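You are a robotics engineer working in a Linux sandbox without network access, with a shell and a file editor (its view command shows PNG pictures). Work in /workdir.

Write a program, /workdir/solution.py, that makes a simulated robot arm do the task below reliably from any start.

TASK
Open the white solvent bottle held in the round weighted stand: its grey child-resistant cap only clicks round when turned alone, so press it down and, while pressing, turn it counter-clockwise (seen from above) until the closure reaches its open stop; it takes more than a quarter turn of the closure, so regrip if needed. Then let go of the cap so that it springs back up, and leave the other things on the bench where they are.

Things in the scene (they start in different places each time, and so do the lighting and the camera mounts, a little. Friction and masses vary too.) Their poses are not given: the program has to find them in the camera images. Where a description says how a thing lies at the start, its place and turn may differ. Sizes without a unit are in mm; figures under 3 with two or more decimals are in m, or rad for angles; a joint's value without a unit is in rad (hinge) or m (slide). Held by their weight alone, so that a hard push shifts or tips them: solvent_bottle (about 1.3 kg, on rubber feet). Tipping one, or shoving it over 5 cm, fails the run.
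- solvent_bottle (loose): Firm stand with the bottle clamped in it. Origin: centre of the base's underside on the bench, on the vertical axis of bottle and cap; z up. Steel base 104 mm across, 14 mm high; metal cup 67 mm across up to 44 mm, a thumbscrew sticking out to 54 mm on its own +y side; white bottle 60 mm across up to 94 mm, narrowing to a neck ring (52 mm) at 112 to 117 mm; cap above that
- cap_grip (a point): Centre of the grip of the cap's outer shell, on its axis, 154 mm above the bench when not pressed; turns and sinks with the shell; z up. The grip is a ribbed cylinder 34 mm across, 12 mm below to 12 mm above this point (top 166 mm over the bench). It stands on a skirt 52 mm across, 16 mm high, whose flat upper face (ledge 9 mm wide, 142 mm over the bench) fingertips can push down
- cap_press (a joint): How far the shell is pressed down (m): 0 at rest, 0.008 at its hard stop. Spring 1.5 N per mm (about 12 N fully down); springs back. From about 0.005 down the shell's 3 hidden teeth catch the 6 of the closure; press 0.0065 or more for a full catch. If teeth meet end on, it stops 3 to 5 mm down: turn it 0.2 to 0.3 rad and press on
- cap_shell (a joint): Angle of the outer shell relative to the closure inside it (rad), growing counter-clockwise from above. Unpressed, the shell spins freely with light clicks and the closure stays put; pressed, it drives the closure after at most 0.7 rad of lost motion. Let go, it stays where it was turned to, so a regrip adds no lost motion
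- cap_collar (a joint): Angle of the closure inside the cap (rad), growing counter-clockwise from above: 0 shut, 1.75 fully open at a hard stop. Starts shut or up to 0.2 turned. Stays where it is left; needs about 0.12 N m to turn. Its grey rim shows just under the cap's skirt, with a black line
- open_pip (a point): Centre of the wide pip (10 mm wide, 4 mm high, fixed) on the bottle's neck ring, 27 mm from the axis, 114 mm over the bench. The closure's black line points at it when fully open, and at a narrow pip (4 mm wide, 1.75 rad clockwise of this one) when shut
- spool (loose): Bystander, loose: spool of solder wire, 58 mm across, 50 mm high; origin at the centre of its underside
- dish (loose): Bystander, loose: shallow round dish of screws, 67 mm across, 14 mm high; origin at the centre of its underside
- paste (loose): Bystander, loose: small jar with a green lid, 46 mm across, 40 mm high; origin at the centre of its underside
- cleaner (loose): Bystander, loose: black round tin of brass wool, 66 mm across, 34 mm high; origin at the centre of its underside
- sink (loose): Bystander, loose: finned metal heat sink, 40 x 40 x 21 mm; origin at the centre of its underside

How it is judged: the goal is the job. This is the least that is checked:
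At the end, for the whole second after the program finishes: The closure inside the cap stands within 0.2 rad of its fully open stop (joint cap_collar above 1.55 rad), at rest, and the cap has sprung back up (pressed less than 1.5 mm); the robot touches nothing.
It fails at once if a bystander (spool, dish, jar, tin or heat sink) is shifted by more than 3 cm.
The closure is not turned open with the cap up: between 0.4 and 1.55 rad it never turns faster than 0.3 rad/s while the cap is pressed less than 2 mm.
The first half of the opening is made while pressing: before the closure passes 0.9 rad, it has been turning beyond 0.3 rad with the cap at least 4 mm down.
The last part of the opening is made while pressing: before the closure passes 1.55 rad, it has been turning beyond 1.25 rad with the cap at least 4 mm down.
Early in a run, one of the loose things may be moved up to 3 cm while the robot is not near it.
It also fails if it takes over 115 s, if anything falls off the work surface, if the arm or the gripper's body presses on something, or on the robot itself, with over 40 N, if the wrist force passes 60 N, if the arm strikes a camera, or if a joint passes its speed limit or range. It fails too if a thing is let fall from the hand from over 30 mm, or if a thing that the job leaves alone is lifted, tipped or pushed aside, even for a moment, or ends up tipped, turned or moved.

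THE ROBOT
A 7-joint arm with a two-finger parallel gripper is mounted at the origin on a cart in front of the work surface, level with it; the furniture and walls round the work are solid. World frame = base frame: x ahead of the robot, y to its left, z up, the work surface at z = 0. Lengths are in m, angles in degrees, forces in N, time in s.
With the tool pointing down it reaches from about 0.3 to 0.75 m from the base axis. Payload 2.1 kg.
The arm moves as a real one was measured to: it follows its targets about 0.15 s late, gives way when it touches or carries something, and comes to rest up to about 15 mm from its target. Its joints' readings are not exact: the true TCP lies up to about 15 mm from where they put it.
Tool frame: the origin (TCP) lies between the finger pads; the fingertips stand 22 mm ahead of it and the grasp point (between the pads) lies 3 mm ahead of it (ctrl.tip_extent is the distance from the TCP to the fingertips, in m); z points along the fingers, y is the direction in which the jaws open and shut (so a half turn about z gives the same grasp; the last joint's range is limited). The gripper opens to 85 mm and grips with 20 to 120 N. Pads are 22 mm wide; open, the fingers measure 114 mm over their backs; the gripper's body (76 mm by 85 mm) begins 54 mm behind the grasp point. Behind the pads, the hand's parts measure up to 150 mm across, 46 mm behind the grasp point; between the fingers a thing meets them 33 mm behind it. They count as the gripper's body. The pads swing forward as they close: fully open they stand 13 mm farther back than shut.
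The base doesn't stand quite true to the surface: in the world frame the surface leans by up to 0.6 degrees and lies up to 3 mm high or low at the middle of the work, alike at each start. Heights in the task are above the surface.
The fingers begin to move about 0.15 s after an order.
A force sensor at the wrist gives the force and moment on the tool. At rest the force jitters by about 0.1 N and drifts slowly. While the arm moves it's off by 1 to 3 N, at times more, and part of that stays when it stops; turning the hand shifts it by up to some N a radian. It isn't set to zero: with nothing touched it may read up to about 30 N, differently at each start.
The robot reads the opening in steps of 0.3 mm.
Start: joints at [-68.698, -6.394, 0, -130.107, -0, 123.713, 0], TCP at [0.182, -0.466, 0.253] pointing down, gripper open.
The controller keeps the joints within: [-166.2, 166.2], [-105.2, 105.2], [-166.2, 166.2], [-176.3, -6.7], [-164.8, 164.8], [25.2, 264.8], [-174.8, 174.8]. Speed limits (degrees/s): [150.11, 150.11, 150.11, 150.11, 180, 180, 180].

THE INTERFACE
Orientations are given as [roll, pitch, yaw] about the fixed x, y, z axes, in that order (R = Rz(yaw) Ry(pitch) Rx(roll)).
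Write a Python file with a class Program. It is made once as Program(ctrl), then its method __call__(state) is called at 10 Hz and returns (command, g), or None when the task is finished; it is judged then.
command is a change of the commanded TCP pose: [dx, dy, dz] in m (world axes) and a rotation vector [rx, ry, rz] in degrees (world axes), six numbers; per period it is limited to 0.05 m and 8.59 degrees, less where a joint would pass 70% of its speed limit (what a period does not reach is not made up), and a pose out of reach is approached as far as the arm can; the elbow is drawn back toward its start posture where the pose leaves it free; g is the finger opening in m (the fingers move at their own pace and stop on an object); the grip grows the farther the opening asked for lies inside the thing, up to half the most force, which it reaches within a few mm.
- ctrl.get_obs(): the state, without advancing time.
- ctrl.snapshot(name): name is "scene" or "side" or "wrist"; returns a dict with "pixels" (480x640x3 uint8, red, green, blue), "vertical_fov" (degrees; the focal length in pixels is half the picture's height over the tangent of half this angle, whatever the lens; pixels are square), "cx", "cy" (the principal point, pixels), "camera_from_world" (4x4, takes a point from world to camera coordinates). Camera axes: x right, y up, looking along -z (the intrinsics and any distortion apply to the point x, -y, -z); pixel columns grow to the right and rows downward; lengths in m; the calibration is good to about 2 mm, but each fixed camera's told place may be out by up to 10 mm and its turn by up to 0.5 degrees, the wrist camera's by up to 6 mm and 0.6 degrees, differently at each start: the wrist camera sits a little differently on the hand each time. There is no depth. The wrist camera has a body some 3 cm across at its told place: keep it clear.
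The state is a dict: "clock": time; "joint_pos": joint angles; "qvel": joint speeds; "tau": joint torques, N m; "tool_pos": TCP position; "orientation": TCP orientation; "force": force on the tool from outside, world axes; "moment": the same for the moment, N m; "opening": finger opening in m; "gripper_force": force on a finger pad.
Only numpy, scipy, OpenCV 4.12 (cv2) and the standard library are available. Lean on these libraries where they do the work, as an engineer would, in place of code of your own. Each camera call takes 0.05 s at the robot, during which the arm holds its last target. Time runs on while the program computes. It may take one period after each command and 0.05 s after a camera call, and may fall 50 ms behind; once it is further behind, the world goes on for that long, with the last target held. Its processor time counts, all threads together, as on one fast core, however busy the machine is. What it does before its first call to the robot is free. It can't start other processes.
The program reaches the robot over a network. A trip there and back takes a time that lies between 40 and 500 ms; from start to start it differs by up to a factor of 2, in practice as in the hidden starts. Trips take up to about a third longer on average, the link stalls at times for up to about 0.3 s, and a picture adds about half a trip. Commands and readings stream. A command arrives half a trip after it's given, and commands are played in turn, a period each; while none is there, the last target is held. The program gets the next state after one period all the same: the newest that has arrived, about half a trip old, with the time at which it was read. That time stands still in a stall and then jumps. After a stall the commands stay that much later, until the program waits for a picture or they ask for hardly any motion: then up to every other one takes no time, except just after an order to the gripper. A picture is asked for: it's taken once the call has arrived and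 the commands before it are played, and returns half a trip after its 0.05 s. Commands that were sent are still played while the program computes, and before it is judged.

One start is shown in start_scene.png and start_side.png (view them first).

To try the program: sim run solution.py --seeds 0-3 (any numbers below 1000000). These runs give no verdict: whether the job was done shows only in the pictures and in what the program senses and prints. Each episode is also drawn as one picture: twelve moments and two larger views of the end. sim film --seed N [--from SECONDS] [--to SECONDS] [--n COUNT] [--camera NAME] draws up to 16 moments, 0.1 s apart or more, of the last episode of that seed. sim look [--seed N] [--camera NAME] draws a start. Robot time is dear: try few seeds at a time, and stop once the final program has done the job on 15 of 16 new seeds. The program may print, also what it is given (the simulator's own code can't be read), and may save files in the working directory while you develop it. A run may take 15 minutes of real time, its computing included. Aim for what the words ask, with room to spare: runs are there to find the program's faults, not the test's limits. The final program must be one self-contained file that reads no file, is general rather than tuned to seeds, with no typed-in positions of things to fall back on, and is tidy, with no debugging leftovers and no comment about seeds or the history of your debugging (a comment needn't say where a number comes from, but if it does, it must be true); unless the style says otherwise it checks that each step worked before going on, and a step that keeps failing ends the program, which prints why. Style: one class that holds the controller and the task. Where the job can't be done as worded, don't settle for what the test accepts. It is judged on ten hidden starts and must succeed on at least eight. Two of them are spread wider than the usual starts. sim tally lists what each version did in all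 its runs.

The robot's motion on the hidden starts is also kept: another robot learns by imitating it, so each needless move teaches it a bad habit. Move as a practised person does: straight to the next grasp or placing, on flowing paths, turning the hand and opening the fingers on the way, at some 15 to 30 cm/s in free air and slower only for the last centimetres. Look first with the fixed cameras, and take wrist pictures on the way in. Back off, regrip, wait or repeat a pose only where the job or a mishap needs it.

View /workdir/start_scene.png

View /workdir/start_side.png

```bash
cd /workdir; ls -la; sim --help; sim run --help; sim look --help; sim film --help; nproc; python3 -c "import cv2, scipy; print(cv2.__version__, scipy.__version__)"
```

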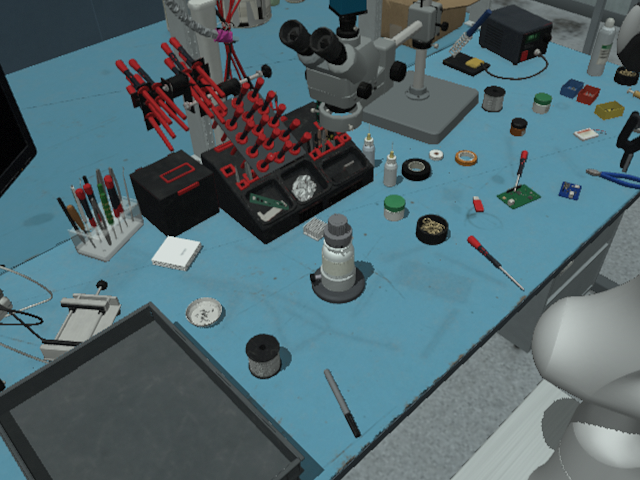

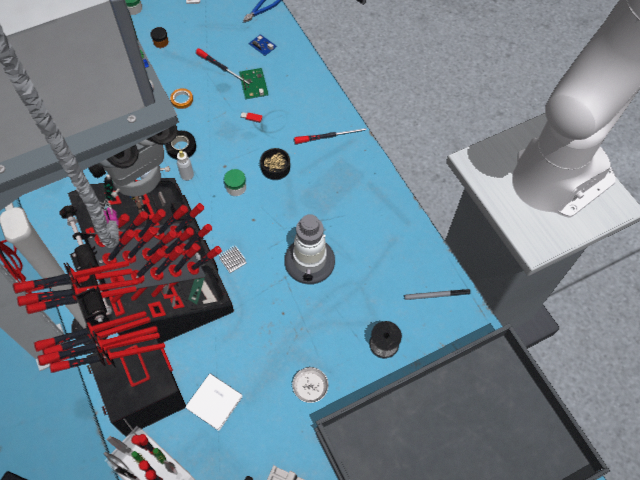

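```text
total 908
drwxr-xr-x  3 agent agent   4096 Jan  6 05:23 .
drwxr-xr-x 23 root  root    4096 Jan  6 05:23 ..
drwxr-xr-x  2 agent agent   4096 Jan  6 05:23 pics
-rw-r--r--  1 agent agent 430607 Jan  1  1970 start_scene.png
-rw-r--r--  1 agent agent 482904 Jan  1  1970 start_side.png
usage: sim [-h] {run,look,film,tally} ...

positional arguments:
  {run,look,film,tally}

options:
  -h, --help            show this help message and exit
usage: sim run [-h] [--seeds SEEDS] [--film] program

positional arguments:
  program

options:
  -h, --help     show this help message and exit
  --seeds SEEDS
  --film
usage: sim look [-h] [--seed SEED] [--camera CAMERA]

options:
  -h, --help       show this help message and exit
  --seed SEED
  --camera CAMERA
usage: sim film [-h] [--seed SEED] [--from START] [--to STOP] [--n N]
                [--camera CAMERA]

options:
  -h, --help       show this help message and exit
  --seed SEED
  --from START
  --to STOP
  --n N
  --camera CAMERA
4
4.12.0 1.16.1
```

```bash
cd /workdir; mkdir -p data; cat > grab.py <<'E'
import numpy as np, pickle, time, os
class Program:
    def __init__(s, ctrl):
        s.c=ctrl
    def __call__(s, st):
        d={n:s.c.snapshot(n) for n in ('scene','side','wrist')}
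        d['st']=st
        k=len(os.listdir('data'))
        pickle.dump(d,open(f'data/start{k}.pkl','wb'))
        print(k, st, s.c.tip_extent, [a for a in dir(s.c) if a[0]!='_'])
        for n in ('scene','side','wrist'):
            print(n,{k:v for k,v in d[n].items() if k!='pixels'}, np.linalg.inv(d[n]['camera_from_world']))
        return None
E
sim run grab.py --seeds 0; ls data pics; sim look --seed 1; sim look --seed 1 --camera wrist; sim tally
```

```text
seed 0: ran (2.22 s)
  peaks (forces smoothed over 0.04 s; joint_speed as a share of its limit): {'wrist_N': 0.06, 'joint_speed': 0.0}
  printed:
    0 {'clock': 0.0, 'joint_pos': array([-6.86977830e+01, -6.07755356e+00,  2.71437247e-04, -1.30066690e+02,
           -2.47859234e-06,  1.23721174e+02,  2.70126829e-04]), 'qvel': array([-0.05663131, -0.00254579, -0.05347298,  0.03607697,  0.04007065,
            0.04570562, -0.04527403]), 'tau': array([  0.07281346, -28.35783854,   0.03553179,  23.47435758,
             0.65672296,   2.54537725,  -0.04293183]), 'tool_pos': array([ 0.18160296, -0.4657279 ,  0.25088447]), 'orientation': array([179.99996794,   0.26796246, -68.69778197]), 'force': array([ 2.56910254,  4.83607064, -8.0939277 ]), 'moment': array([ 0.14985178, -0.00663619,  0.04170079]), 'gripper_force': 0.0, 'opening': 0.085428} 0.022 ['PlanningError', 'get_obs', 'snapshot', 'tip_extent']
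    scene {'vertical_fov': 43.22210857682942, 'cx': 326.20875733805093, 'cy': 236.956935248976, 'camera_from_world': array([[-0.72649062, -0.68705547, -0.01288988,  0.33666825],
           [ 0.46699395, -0.50738505,  0.72420788, -0.36193698],
           [-0.50411112,  0.52011074,  0.68946123, -0.87117149],
           [ 0.        ,  0.        ,  0.        ,  1.        ]])} [[-0.72649062  0.46699395 -0.50411112 -0.02555853]
     [-0.68705547 -0.50738505  0.52011074  0.500774  ]
     [-0.01288988  0.72420788  0.68946123  0.8670962 ]
     [ 0.          0.          0.          1.        ]]
    side {'vertical_fov': 38.128346418924515, 'cx': 303.8186469390946, 'cy': 233.33229013086432, 'camera_from_world': array([[-0.89199703,  0.45201505, -0.00486821,  0.51208941],
           [-0.39546369, -0.77509242,  0.49278821,  0.10657883],
           [ 0.21897437,  0.44149082,  0.87013567, -1.50613442],
           [ 0.        ,  0.        ,  0.        ,  1.        ]])} [[-0.89199703 -0.39546369  0.21897437  0.82873513]
     [ 0.45201505 -0.77509242  0.44149082  0.51608084]
     [-0.00486821  0.49278821  0.87013567  1.26051345]
     [ 0.          0.          0.          1.        ]]
    wrist {'vertical_fov': 58.14523589534782, 'cx': 310.0871130916997, 'cy': 238.65663594907613, 'camera_from_world': array([[ 0.93181243,  0.36293751, -0.00140005,  0.00464705],
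           [-0.34677957,  0.88917671, -0.29851083,  0.51563672],
           [-0.10709589,  0.27864161,  0.95440522, -0.22953426],
           [ 0.        ,  0.        ,  0.        ,  1.        ]])} [[ 0.93181243 -0.34677957 -0.10709589  0.14989992]
     [ 0.36293751  0.88917671  0.27864161 -0.39622095]
     [-0.00140005 -0.29851083  0.95440522  0.37299835]
     [ 0.          0.          0.          1.        ]]
1 run
data:
start0.pkl

pics:
picture: /workdir/pics/look_1.png
picture: /workdir/pics/look_2.png
version 1, grab.py: 1 runs, on seeds 0; peak wrist force 0 N, highest fall 0 mm, largest shift of a thing to be left alone 0 mm
The program as it stands hasn't run.
```

View /workdir/pics/look_1.png

View /workdir/pics/look_2.png

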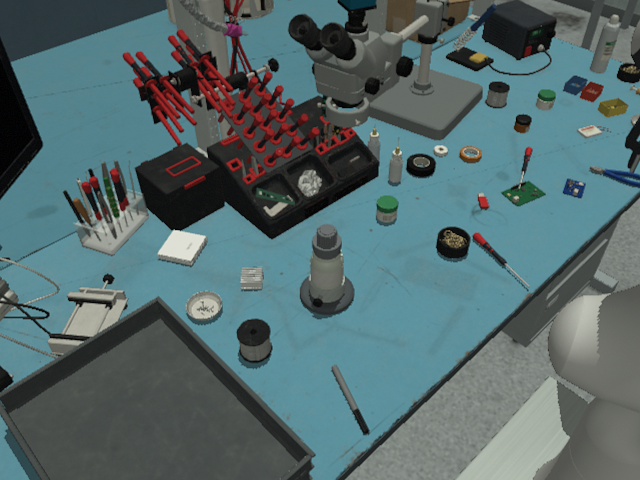

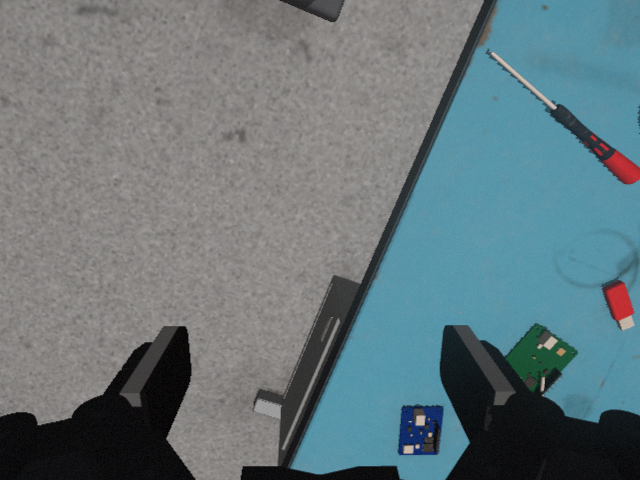

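```bash
cd /workdir; sed -i '/for n in (.scene.,.side.,.wrist.):$/,+1d; s/print(k, st.*/print(k)/' grab.py; cat grab.py; sim run grab.py --seeds 1-7 | grep -v peaks; python3 - <<'E'
import pickle,cv2,numpy as np
for cam in('scene','side'):
    ims=[pickle.load(open(f'data/start{k}.pkl','rb'))[cam]['pixels'][:,:,::-1] for k in range(8)]
    ims=[i[100:400,130:530] for i in ims]
    cv2.imwrite(f'pics/m_{cam}.png',np.vstack([np.hstack(ims[:4]),np.hstack(ims[4:])]))
E
```

View /workdir/pics/m_scene.png

View /workdir/pics/m_side.png

```text
import numpy as np, pickle, time, os
class Program:
    def __init__(s, ctrl):
        s.c=ctrl
    def __call__(s, st):
        d={n:s.c.snapshot(n) for n in ('scene','side','wrist')}
        d['st']=st
        k=len(os.listdir('data'))
        pickle.dump(d,open(f'data/start{k}.pkl','wb'))
        print(k)
        return None
seed 1: ran (2.52 s)
  printed:
    1
seed 2: ran (2.63 s)
  printed:
    3
seed 3: ran (2.16 s)
  printed:
    2
seed 4: ran (2.18 s)
  printed:
    4
seed 5: ran (2.79 s)
  printed:
    5
seed 6: ran (2.23 s)
  printed:
    6
seed 7: ran (2.2 s)
  printed:
    7
7 run
```

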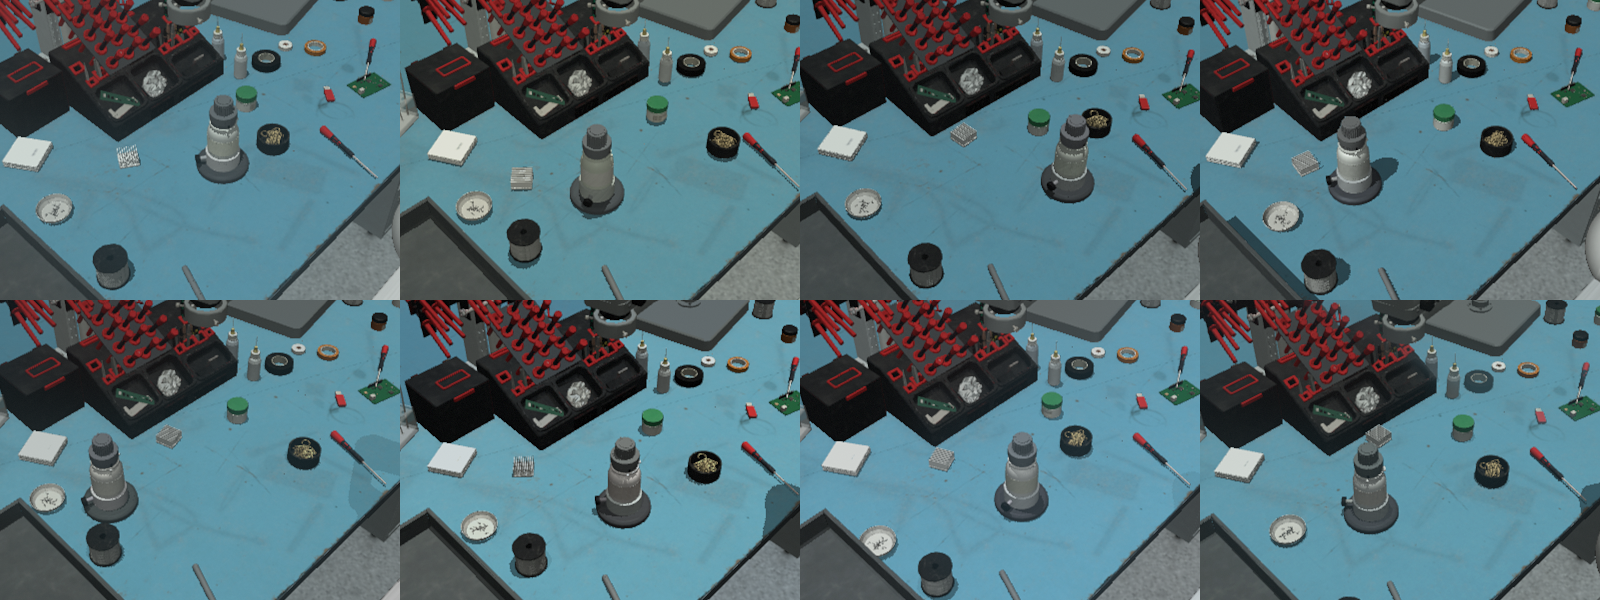

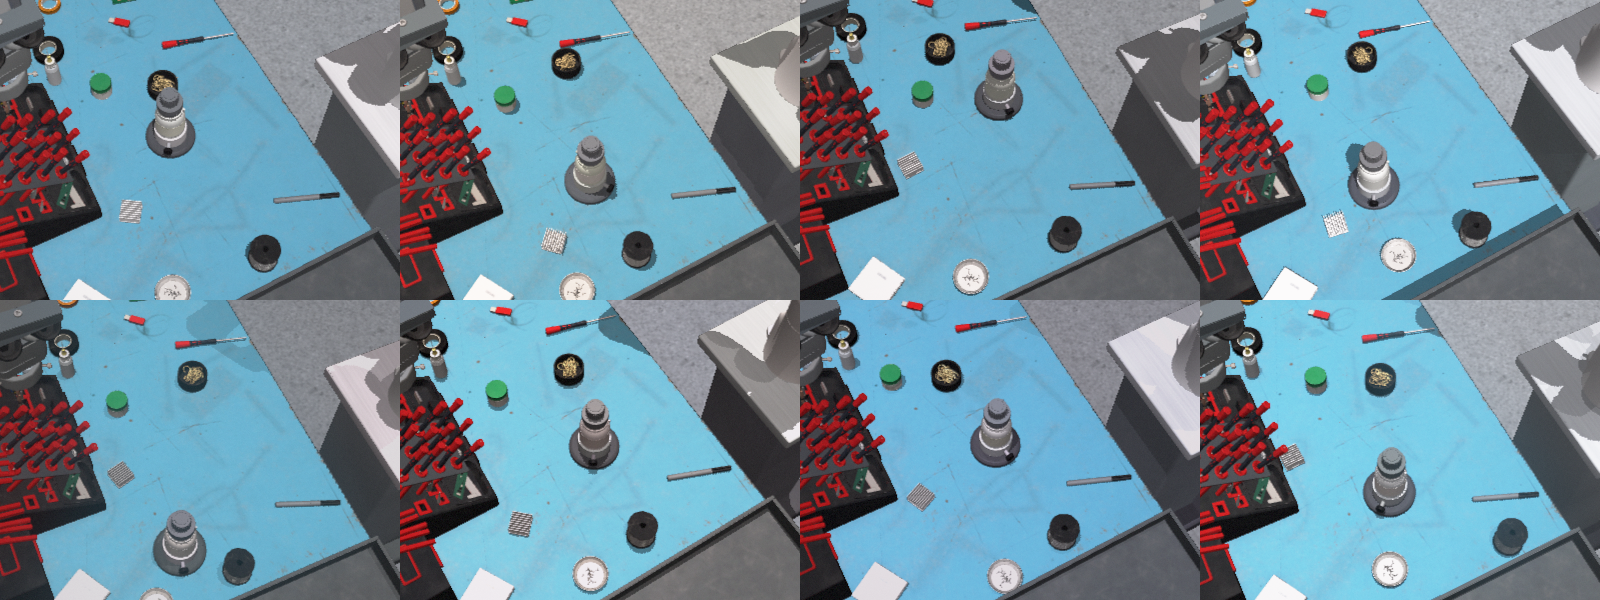

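```bash
cd /workdir; cat > proto.py <<'E'
import pickle,cv2,numpy as np,time
from scipy import ndimage
from scipy.spatial.transform import Rotation as Rot
PROFILE=[(0,.052),(.014,.052),(.0141,.0335),(.044,.0335),(.0441,.030),(.094,.030),(.112,.026),(.142,.026),(.1421,.017),(.166,.017)]
def project(shot,P):
    T=shot['camera_from_world']; p=P@T[:3,:3].T+T[:3,3]
    f=240/np.tan(np.radians(shot['vertical_fov'])/2)
    return np.stack([shot['cx']+f*p[...,0]/-p[...,2], shot['cy']-f*p[...,1]/-p[...,2]],-1)
def ray(shot,uv,z):
    T=np.linalg.inv(shot['camera_from_world']); f=240/np.tan(np.radians(shot['vertical_fov'])/2)
    d=T[:3,:3]@np.array([(uv[0]-shot['cx'])/f,-(uv[1]-shot['cy'])/f,-1]); return T[:3,3]+d*(z-T[2,3])/d[2]
if __name__=='__main__':
    d=pickle.load(open('data/start0.pkl','rb'))
    ims=[]
    for c in('scene','side'):
        im=cv2.resize(d[c]['pixels'][:,:,::-1],None,fx=1.5,fy=1.5)
        for x in np.arange(.2,.91,.1):
            for y in np.arange(-.5,.41,.1):
                u=(project(d[c],np.array([x,y,0]))*1.5).astype(int)
                cv2.circle(im,tuple(u),2,(0,255,255),-1); cv2.putText(im,f'{x:.1f},{y:.1f}',tuple(u),0,.35,(0,255,255))
        ims.append(im)
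    cv2.imwrite('pics/g.png',np.hstack(ims))
    ims=[]
    for k in range(8):
        d=pickle.load(open(f'data/start{k}.pkl','rb')); st=d['st']
        T=np.eye(4);T[:3,:3]=Rot.from_euler('xyz',st['orientation'],degrees=True).as_matrix();T[:3,3]=st['tool_pos']
        X=np.linalg.inv(T)@np.linalg.inv(d['wrist']['camera_from_world'])
        print(X[:3,3].round(4),Rot.from_matrix(X[:3,:3]).as_euler('xyz',degrees=True).round(2),d['wrist']['vertical_fov'],d['wrist']['cx'],d['wrist']['cy'],st['tool_pos'],st['opening'])
        im=cv2.resize(d['wrist']['pixels'][:,:,::-1],None,fx=3,fy=3,interpolation=cv2.INTER_CUBIC)
        im=(255*(im/255)**.6).astype(np.uint8)
        for sx in(-1,1):
            for sy in(-1,1):
                u=project(d['wrist'],T[:3,:3]@np.array([sx*.011,sy*.0427,.009])+T[:3,3]); cv2.circle(im,tuple(((u+.5)*3).astype(int)),3,(0,0,255),-1)
        ims.append(np.hstack([im[870:1320,300:690],im[870:1320,1230:1620]]))
    cv2.imwrite('pics/f.png',np.vstack([np.hstack(ims[i:i+2]) for i in(0,2,4,6)]))
E
python3 proto.py
```

View /workdir/pics/g.png

View /workdir/pics/f.png

```text
[-0.0768  0.0043 -0.1218] [ 1.6236e+02 -8.0000e-02 -8.9980e+01] 58.14523589534782 310.0871130916997 238.65663594907613 [ 0.18160296 -0.4657279   0.25088447] 0.085428
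[-0.0768  0.0043 -0.1218] [ 1.6236e+02 -8.0000e-02 -8.9980e+01] 58.14523589534782 310.0871130916997 238.65663594907613 [ 0.1816028  -0.46572863  0.2508824 ] 0.085428
[-0.0768  0.0043 -0.1218] [ 1.6236e+02 -8.0000e-02 -8.9980e+01] 58.14523589534782 310.0871130916997 238.65663594907613 [ 0.18160369 -0.46572892  0.25088357] 0.085428
[-0.0769  0.0043 -0.1217] [ 1.6236e+02 -8.0000e-02 -8.9980e+01] 58.14523589534782 310.0871130916997 238.65663594907613 [ 0.18160573 -0.46572936  0.2508838 ] 0.085428
[-0.0768  0.0043 -0.1217] [ 1.6236e+02 -8.0000e-02 -8.9980e+01] 58.14523589534782 310.0871130916997 238.65663594907613 [ 0.18160428 -0.46572965  0.25088437] 0.085428
[-0.0769  0.0043 -0.1217] [ 1.6236e+02 -8.0000e-02 -8.9980e+01] 58.14523589534782 310.0871130916997 238.65663594907613 [ 0.181603   -0.46572628  0.25088245] 0.085428
[-0.0768  0.0043 -0.1217] [ 1.6236e+02 -8.0000e-02 -8.9980e+01] 58.14523589534782 310.0871130916997 238.65663594907613 [ 0.18160112 -0.46573062  0.25088487] 0.085428
[-0.0768  0.0043 -0.1217] [ 1.6236e+02 -8.0000e-02 -8.9980e+01] 58.14523589534782 310.0871130916997 238.65663594907613 [ 0.18160072 -0.46572664  0.25088033] 0.085428
```

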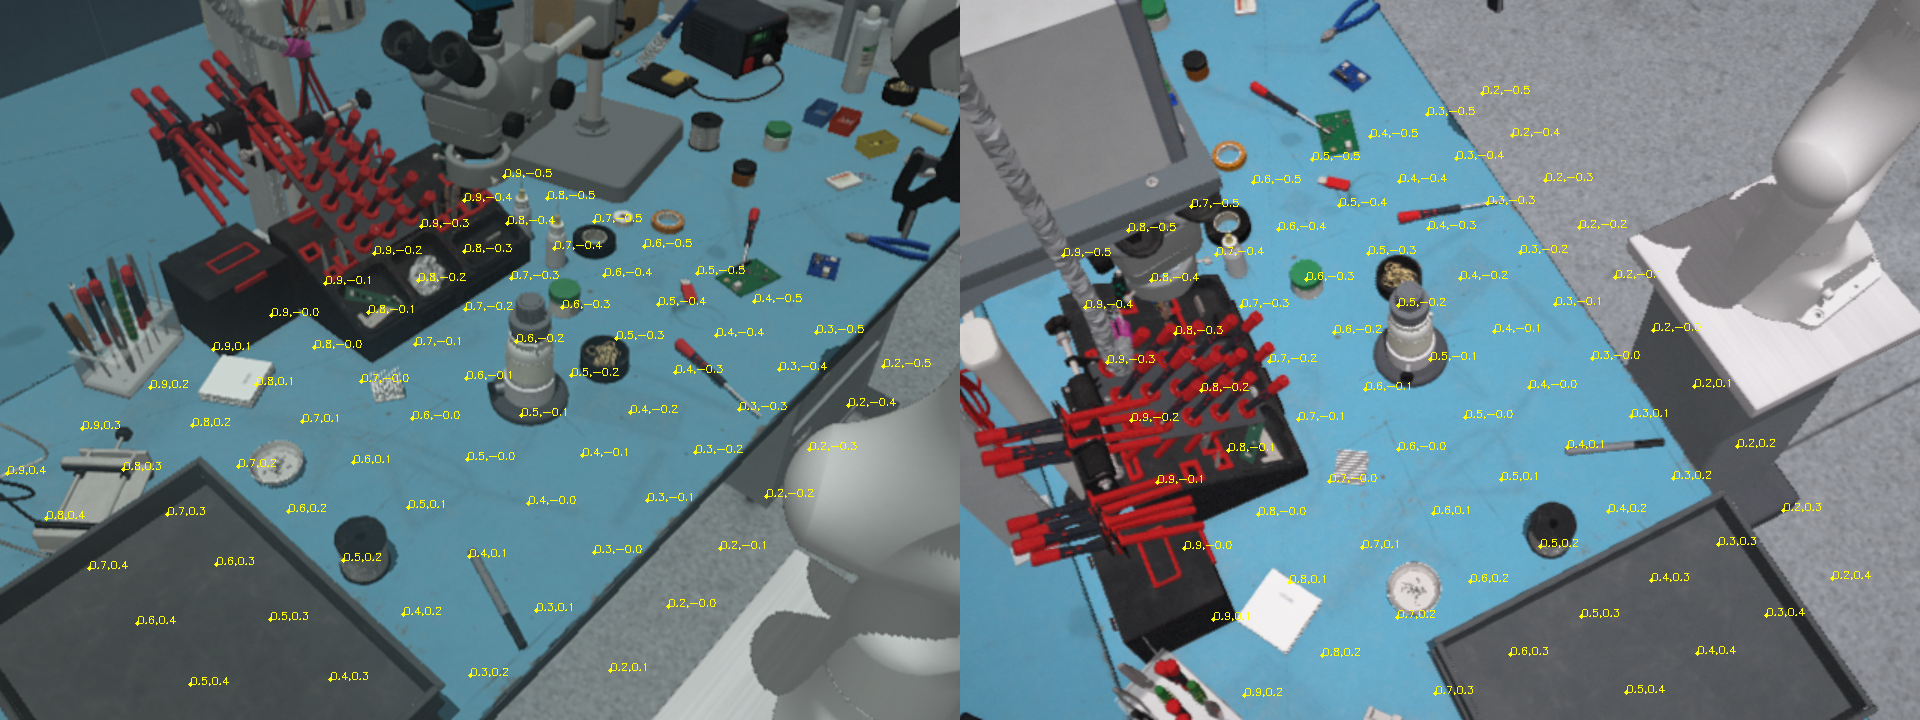

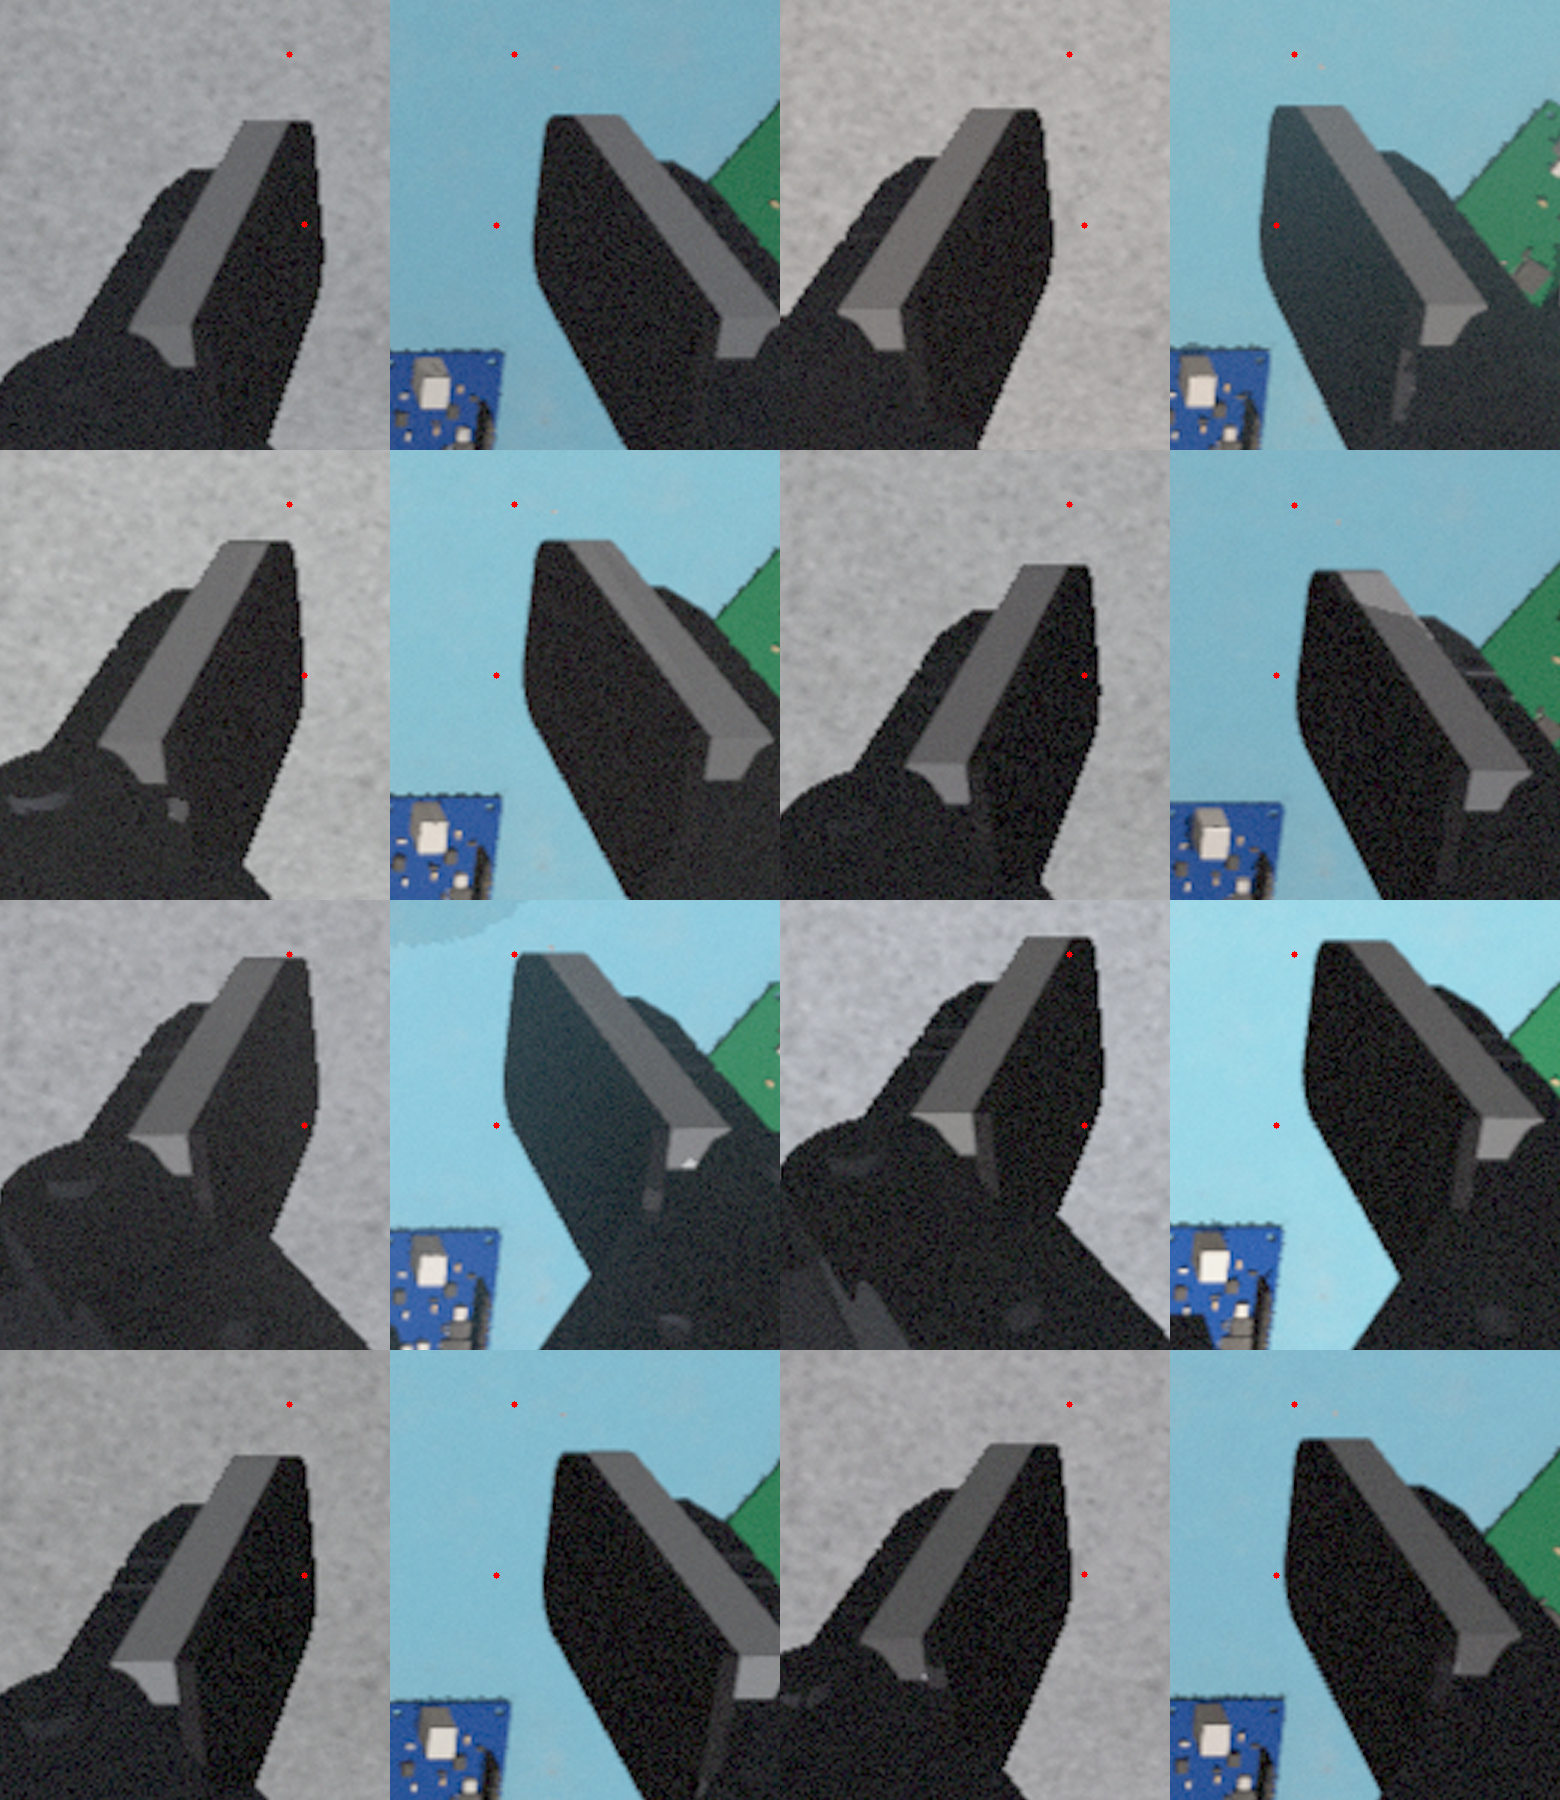

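```bash
cd /workdir; cat > vis.py <<'E'
import pickle,cv2,numpy as np,time
from scipy import ndimage
from scipy.optimize import least_squares
from scipy.spatial.transform import Rotation as Rot
from proto import project,ray
RINGS=[(0.002,.052),(.014,.052),(.044,.0335),(.094,.030),(.117,.026),(.142,.026),(.166,.017)]
SECTIONS=[(0.0,.014,.052),(.014,.044,.0335),(.044,.098,.030),(.098,.142,.026),(.142,.166,.017)]
def circle(z,r,n=48):
    a=np.linspace(0,2*np.pi,n,endpoint=False); return np.stack([r*np.cos(a),r*np.sin(a),np.full(n,z)],1)
def offmat(px):
    p=cv2.GaussianBlur(px,(3,3),0).astype(np.float32)
    blue=(p[...,2]-p[...,0])/(p[...,2]+p[...,0]+20)
    return blue
def probes(shot,xy):
    "pixel offsets inside / outside"
    o=np.array([*xy,0]); c=project(shot,o)
    m=np.zeros((480,640),np.uint8)
    for z0,z1,r in SECTIONS:
        h=cv2.convexHull(project(shot,o+np.vstack([circle(z0,r),circle(z1,r)])).astype(np.float32))
        cv2.fillConvexPoly(m,np.round(h).astype(np.int32),1)
    return m
if __name__=='__main__':
    ims=[]
    for k in (1,4,5,6):
        d=pickle.load(open(f'data/start{k}.pkl','rb'))
        ims.append(np.vstack([np.clip(offmat(d[c]['pixels'])*700,0,255).astype(np.uint8) for c in('scene','side')]))
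        for c in('scene','side'):
            b=offmat(d[c]['pixels']); print(k,c,np.percentile(b[150:350,200:450],[5,25,50,75]).round(2))
    cv2.imwrite('pics/b.png',np.hstack(ims)[:,:][::1,::1])
E
python3 vis.py
```

View /workdir/pics/b.png

```text
1 scene [-0.04  0.02  0.21  0.23]
1 side [-0.02  0.22  0.26  0.27]
4 scene [0.   0.09 0.24 0.26]
4 side [0.03 0.26 0.29 0.3 ]
5 scene [-0.05  0.03  0.22  0.25]
5 side [-0.02  0.22  0.26  0.27]
6 scene [-0.01  0.08  0.25  0.26]
6 side [0.02 0.27 0.31 0.32]
```

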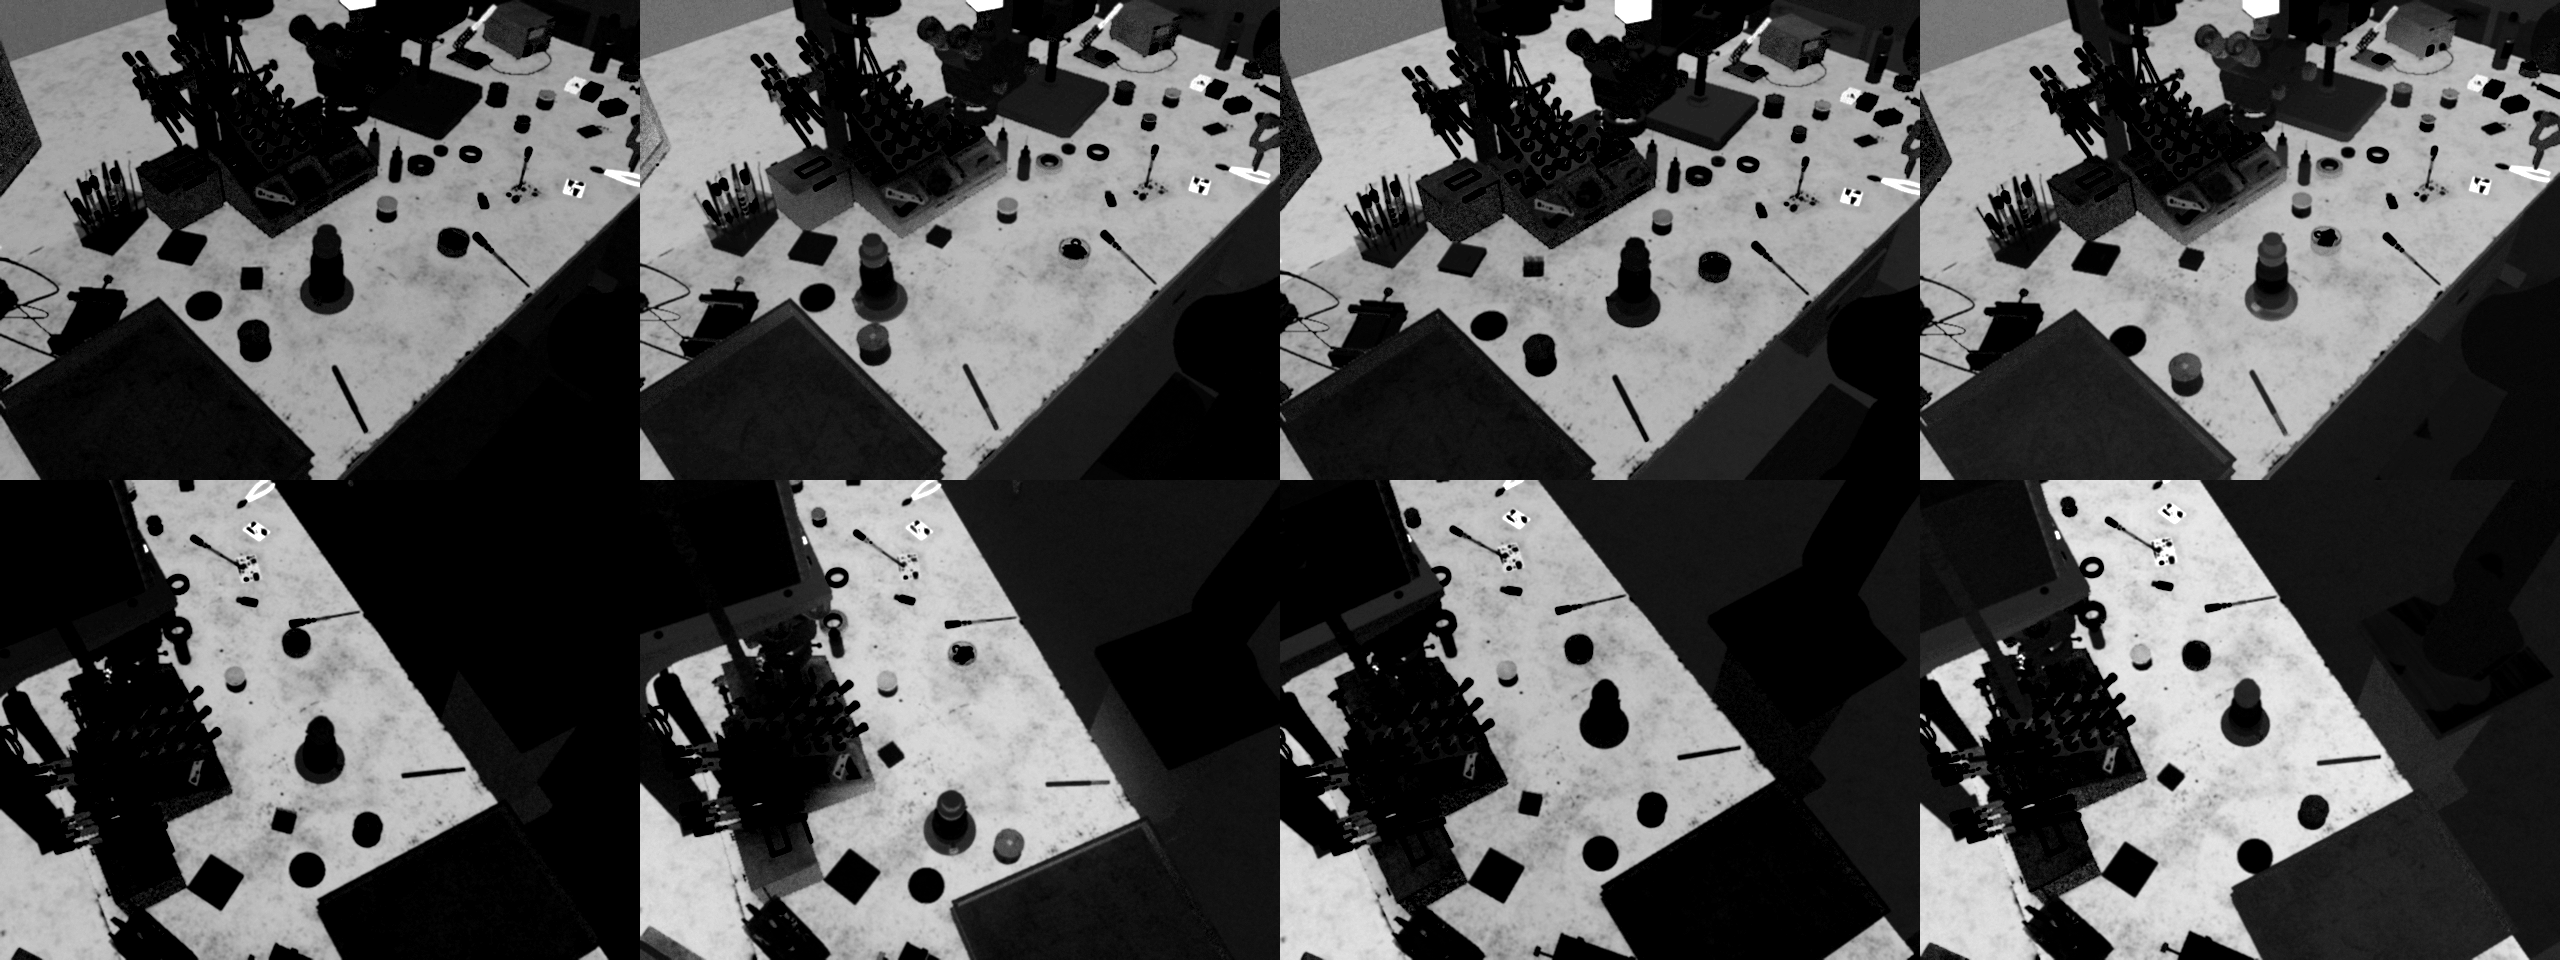

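```bash
cd /workdir; cat > vis.py <<'E'
import cv2,numpy as np
from scipy import ndimage
from scipy.optimize import least_squares
from scipy.spatial.transform import Rotation as Rot
SECTIONS=[(0.0,.014,.052),(.014,.044,.0335),(.044,.098,.030),(.098,.142,.026),(.142,.166,.017)]
def project(shot,P):
    T=shot['camera_from_world']; p=P@T[:3,:3].T+T[:3,3]
    f=240/np.tan(np.radians(shot['vertical_fov'])/2)
    return np.stack([shot['cx']+f*p[...,0]/-p[...,2], shot['cy']-f*p[...,1]/-p[...,2]],-1)
def circle(z,r,n=48):
    a=np.linspace(0,2*np.pi,n,endpoint=False); return np.stack([r*np.cos(a),r*np.sin(a),np.full(n,z)],1)
def sample(im,uv):
    uv=uv.astype(np.float32); return cv2.remap(im,uv[...,0],uv[...,1],cv2.INTER_LINEAR,borderMode=cv2.BORDER_REPLICATE)
def score_map(shot,xs,ys):
    p=cv2.GaussianBlur(shot['pixels'],(3,3),0).astype(np.float32)
    blue=(p[...,2]-p[...,0])/(p[...,2]+p[...,0]+60)
    G=np.stack(np.meshgrid(xs,ys,[0.],indexing='ij'),-1).reshape(-1,3)
    mat=np.percentile(sample(blue,project(shot,G)[:,None]),75)
    thing=np.clip(2-2.5*blue/mat,0,1).astype(np.float32)
    mid=G.mean(0)
    m=np.zeros((480,640),np.uint8)
    for z0,z1,r in SECTIONS:
        h=cv2.convexHull(project(shot,mid+np.vstack([circle(z0,r),circle(z1,r)])).astype(np.float32))
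        cv2.fillConvexPoly(m,np.round(h).astype(np.int32),255)
    eye=np.linalg.inv(shot['camera_from_world'])[:3,3]
    rings=[(z,r) for z0,z1,r in SECTIONS for z in(z0,z1)]
    outer=np.vstack([circle(z,r+.007,16) for z,r in rings]); inner=np.vstack([circle(z,r-.004,16) for z,r in rings])
    keep=sample(m,project(shot,mid+outer)[:,None])[:,0]==0
    turn=(eye[0]-G[:,0])+1j*(eye[1]-G[:,1]); turn=turn/turn.mean(); turn/=abs(turn)
    out=[]
    for P in(inner[keep],outer[keep]):
        w=turn[:,None]*(P[:,0]+1j*P[:,1])
        W=G[:,None]+np.stack([w.real,w.imag,np.broadcast_to(P[:,2],w.shape)],-1)
        out.append(sample(thing,project(shot,W)))
    return (out[0]*(1-out[1])).mean(1).reshape(len(xs),len(ys))
def coarse(shots):
    xs=np.arange(.3,.8,.005); ys=np.arange(-.4,.4,.005)
    S=[score_map(s,xs,ys) for s in shots]
    tot=sum(ndimage.maximum_filter(s,7) for s in S)
    i,j=np.unravel_index(tot.argmax(),tot.shape); res=[]
    for s in S:
        w=np.zeros_like(s); w[max(i-3,0):i+4,max(j-3,0):j+4]=1
        a,b=np.unravel_index((s*w).argmax(),s.shape); res.append([xs[a],ys[b],s[a,b]])
    t=tot.copy(); t[max(i-14,0):i+15,max(j-14,0):j+15]=0
    return np.array(res),t.max()/2
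E
python3 - <<'E'
import pickle,time
from vis import *
for k in range(8):
    d=pickle.load(open(f'data/start{k}.pkl','rb')); t=time.process_time()
    r,s=coarse([d['scene'],d['side']]); print(k,r.round(3).tolist(),round(s,2),round(time.process_time()-t,2))
E
cat vis.py > ex1.py; cat >> ex1.py <<'E'
import pickle,time
class Program:
    def __init__(s,c):
        s.c=c; s.gen=s.run(); s.log=[]; s.shots=[]; s.g=.085
    def __call__(s,st):
        s.st=st
        r=next(s.gen,None)
        if r is None:
            pickle.dump((s.log,s.shots),open(f'data/ex1_{int(s.b[0]*1000)}_{int(s.b[1]*1000)}.pkl','wb')); return None
        s.log.append((st,s.p.copy(),s.yaw))
        return r
    def move(s,p,yaw,n):
        p0,y0=s.p.copy(),s.yaw
        for i in range(1,n+1):
            u=i/n; u=u**3*(10-15*u+6*u*u)
            q=p0+(p-p0)*u; y=y0+(yaw-y0)*u
            d=np.r_[q-s.p,0,0,y-s.yaw]; s.p,s.yaw=q,y
            yield d,s.g
    def shot(s):
        a=s.c.snapshot('wrist'); s.shots.append((a,s.c.get_obs(),len(s.log)))
    def run(s):
        s.p=np.array([.182,-.466,.253]); s.yaw=-68.7
        r,_=coarse([s.c.snapshot('scene'),s.c.snapshot('side')]); s.b=b=r[:,:2].mean(0); print(r)
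        s.shot()
        yield from s.move(np.r_[b,.25],-68.7,28)
        s.shot()
        yield from s.move(s.p,s.yaw,10)
        s.shot()
        yield from s.move(np.r_[b,.205],-68.7,8)
        yield from s.move(s.p,s.yaw,10)
        s.shot()
        for d in ([.003,0,0],[0,.003,0],[-.003,0,0],[0,-.003,0]):
            yield from s.move(s.p+d,s.yaw,2)
            yield from s.move(s.p,s.yaw,8)
        for y in(15,100):
            yield from s.move(s.p,y,20)
            yield from s.move(s.p,s.yaw,8)
            s.shot()
E
sim run ex1.py --seeds 0,4; ls data
```

```text
0 [[0.515, -0.13, 0.831], [0.52, -0.12, 0.744]] 0.37 0.23
1 [[0.54, -0.005, 0.921], [0.54, -0.015, 0.952]] 0.37 0.17
2 [[0.455, -0.145, 0.83], [0.45, -0.15, 0.953]] 0.37 0.16
3 [[0.58, 0.015, 0.712], [0.605, 0.015, 0.884]] 0.39 0.18
4 [[0.625, 0.11, 0.926], [0.625, 0.11, 0.914]] 0.37 0.14
5 [[0.505, -0.04, 0.936], [0.5, -0.04, 0.976]] 0.34 0.14
6 [[0.51, -0.045, 0.919], [0.5, -0.04, 0.945]] 0.34 0.14
7 [[0.54, 0.015, 0.831], [0.55, 0.015, 0.973]] 0.32 0.13
seed 0: ran (19.12 s, 0.16 s of it while the program computed)
  peaks (forces smoothed over 0.04 s; joint_speed as a share of its limit): {'wrist_N': 0.82, 'joint_speed': 0.43}
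  printed:
    [[ 0.515      -0.13        0.83102965]
     [ 0.52       -0.12        0.7436102 ]]
seed 4: ran (19.28 s, 0.14 s of it while the program computed)
  peaks (forces smoothed over 0.04 s; joint_speed as a share of its limit): {'wrist_N': 1.12, 'joint_speed': 0.42}
  printed:
    [[0.625      0.11       0.92647243]
     [0.625      0.11       0.91439754]]
seed 0 drawn, picture: /workdir/pics/film_10_0.png
seed 4 drawn, picture: /workdir/pics/film_10_4.png
2 run
ex1_517_-124.pkl
ex1_625_110.pkl
start0.pkl
start1.pkl
start2.pkl
start3.pkl
start4.pkl
start5.pkl
start6.pkl
start7.pkl
```

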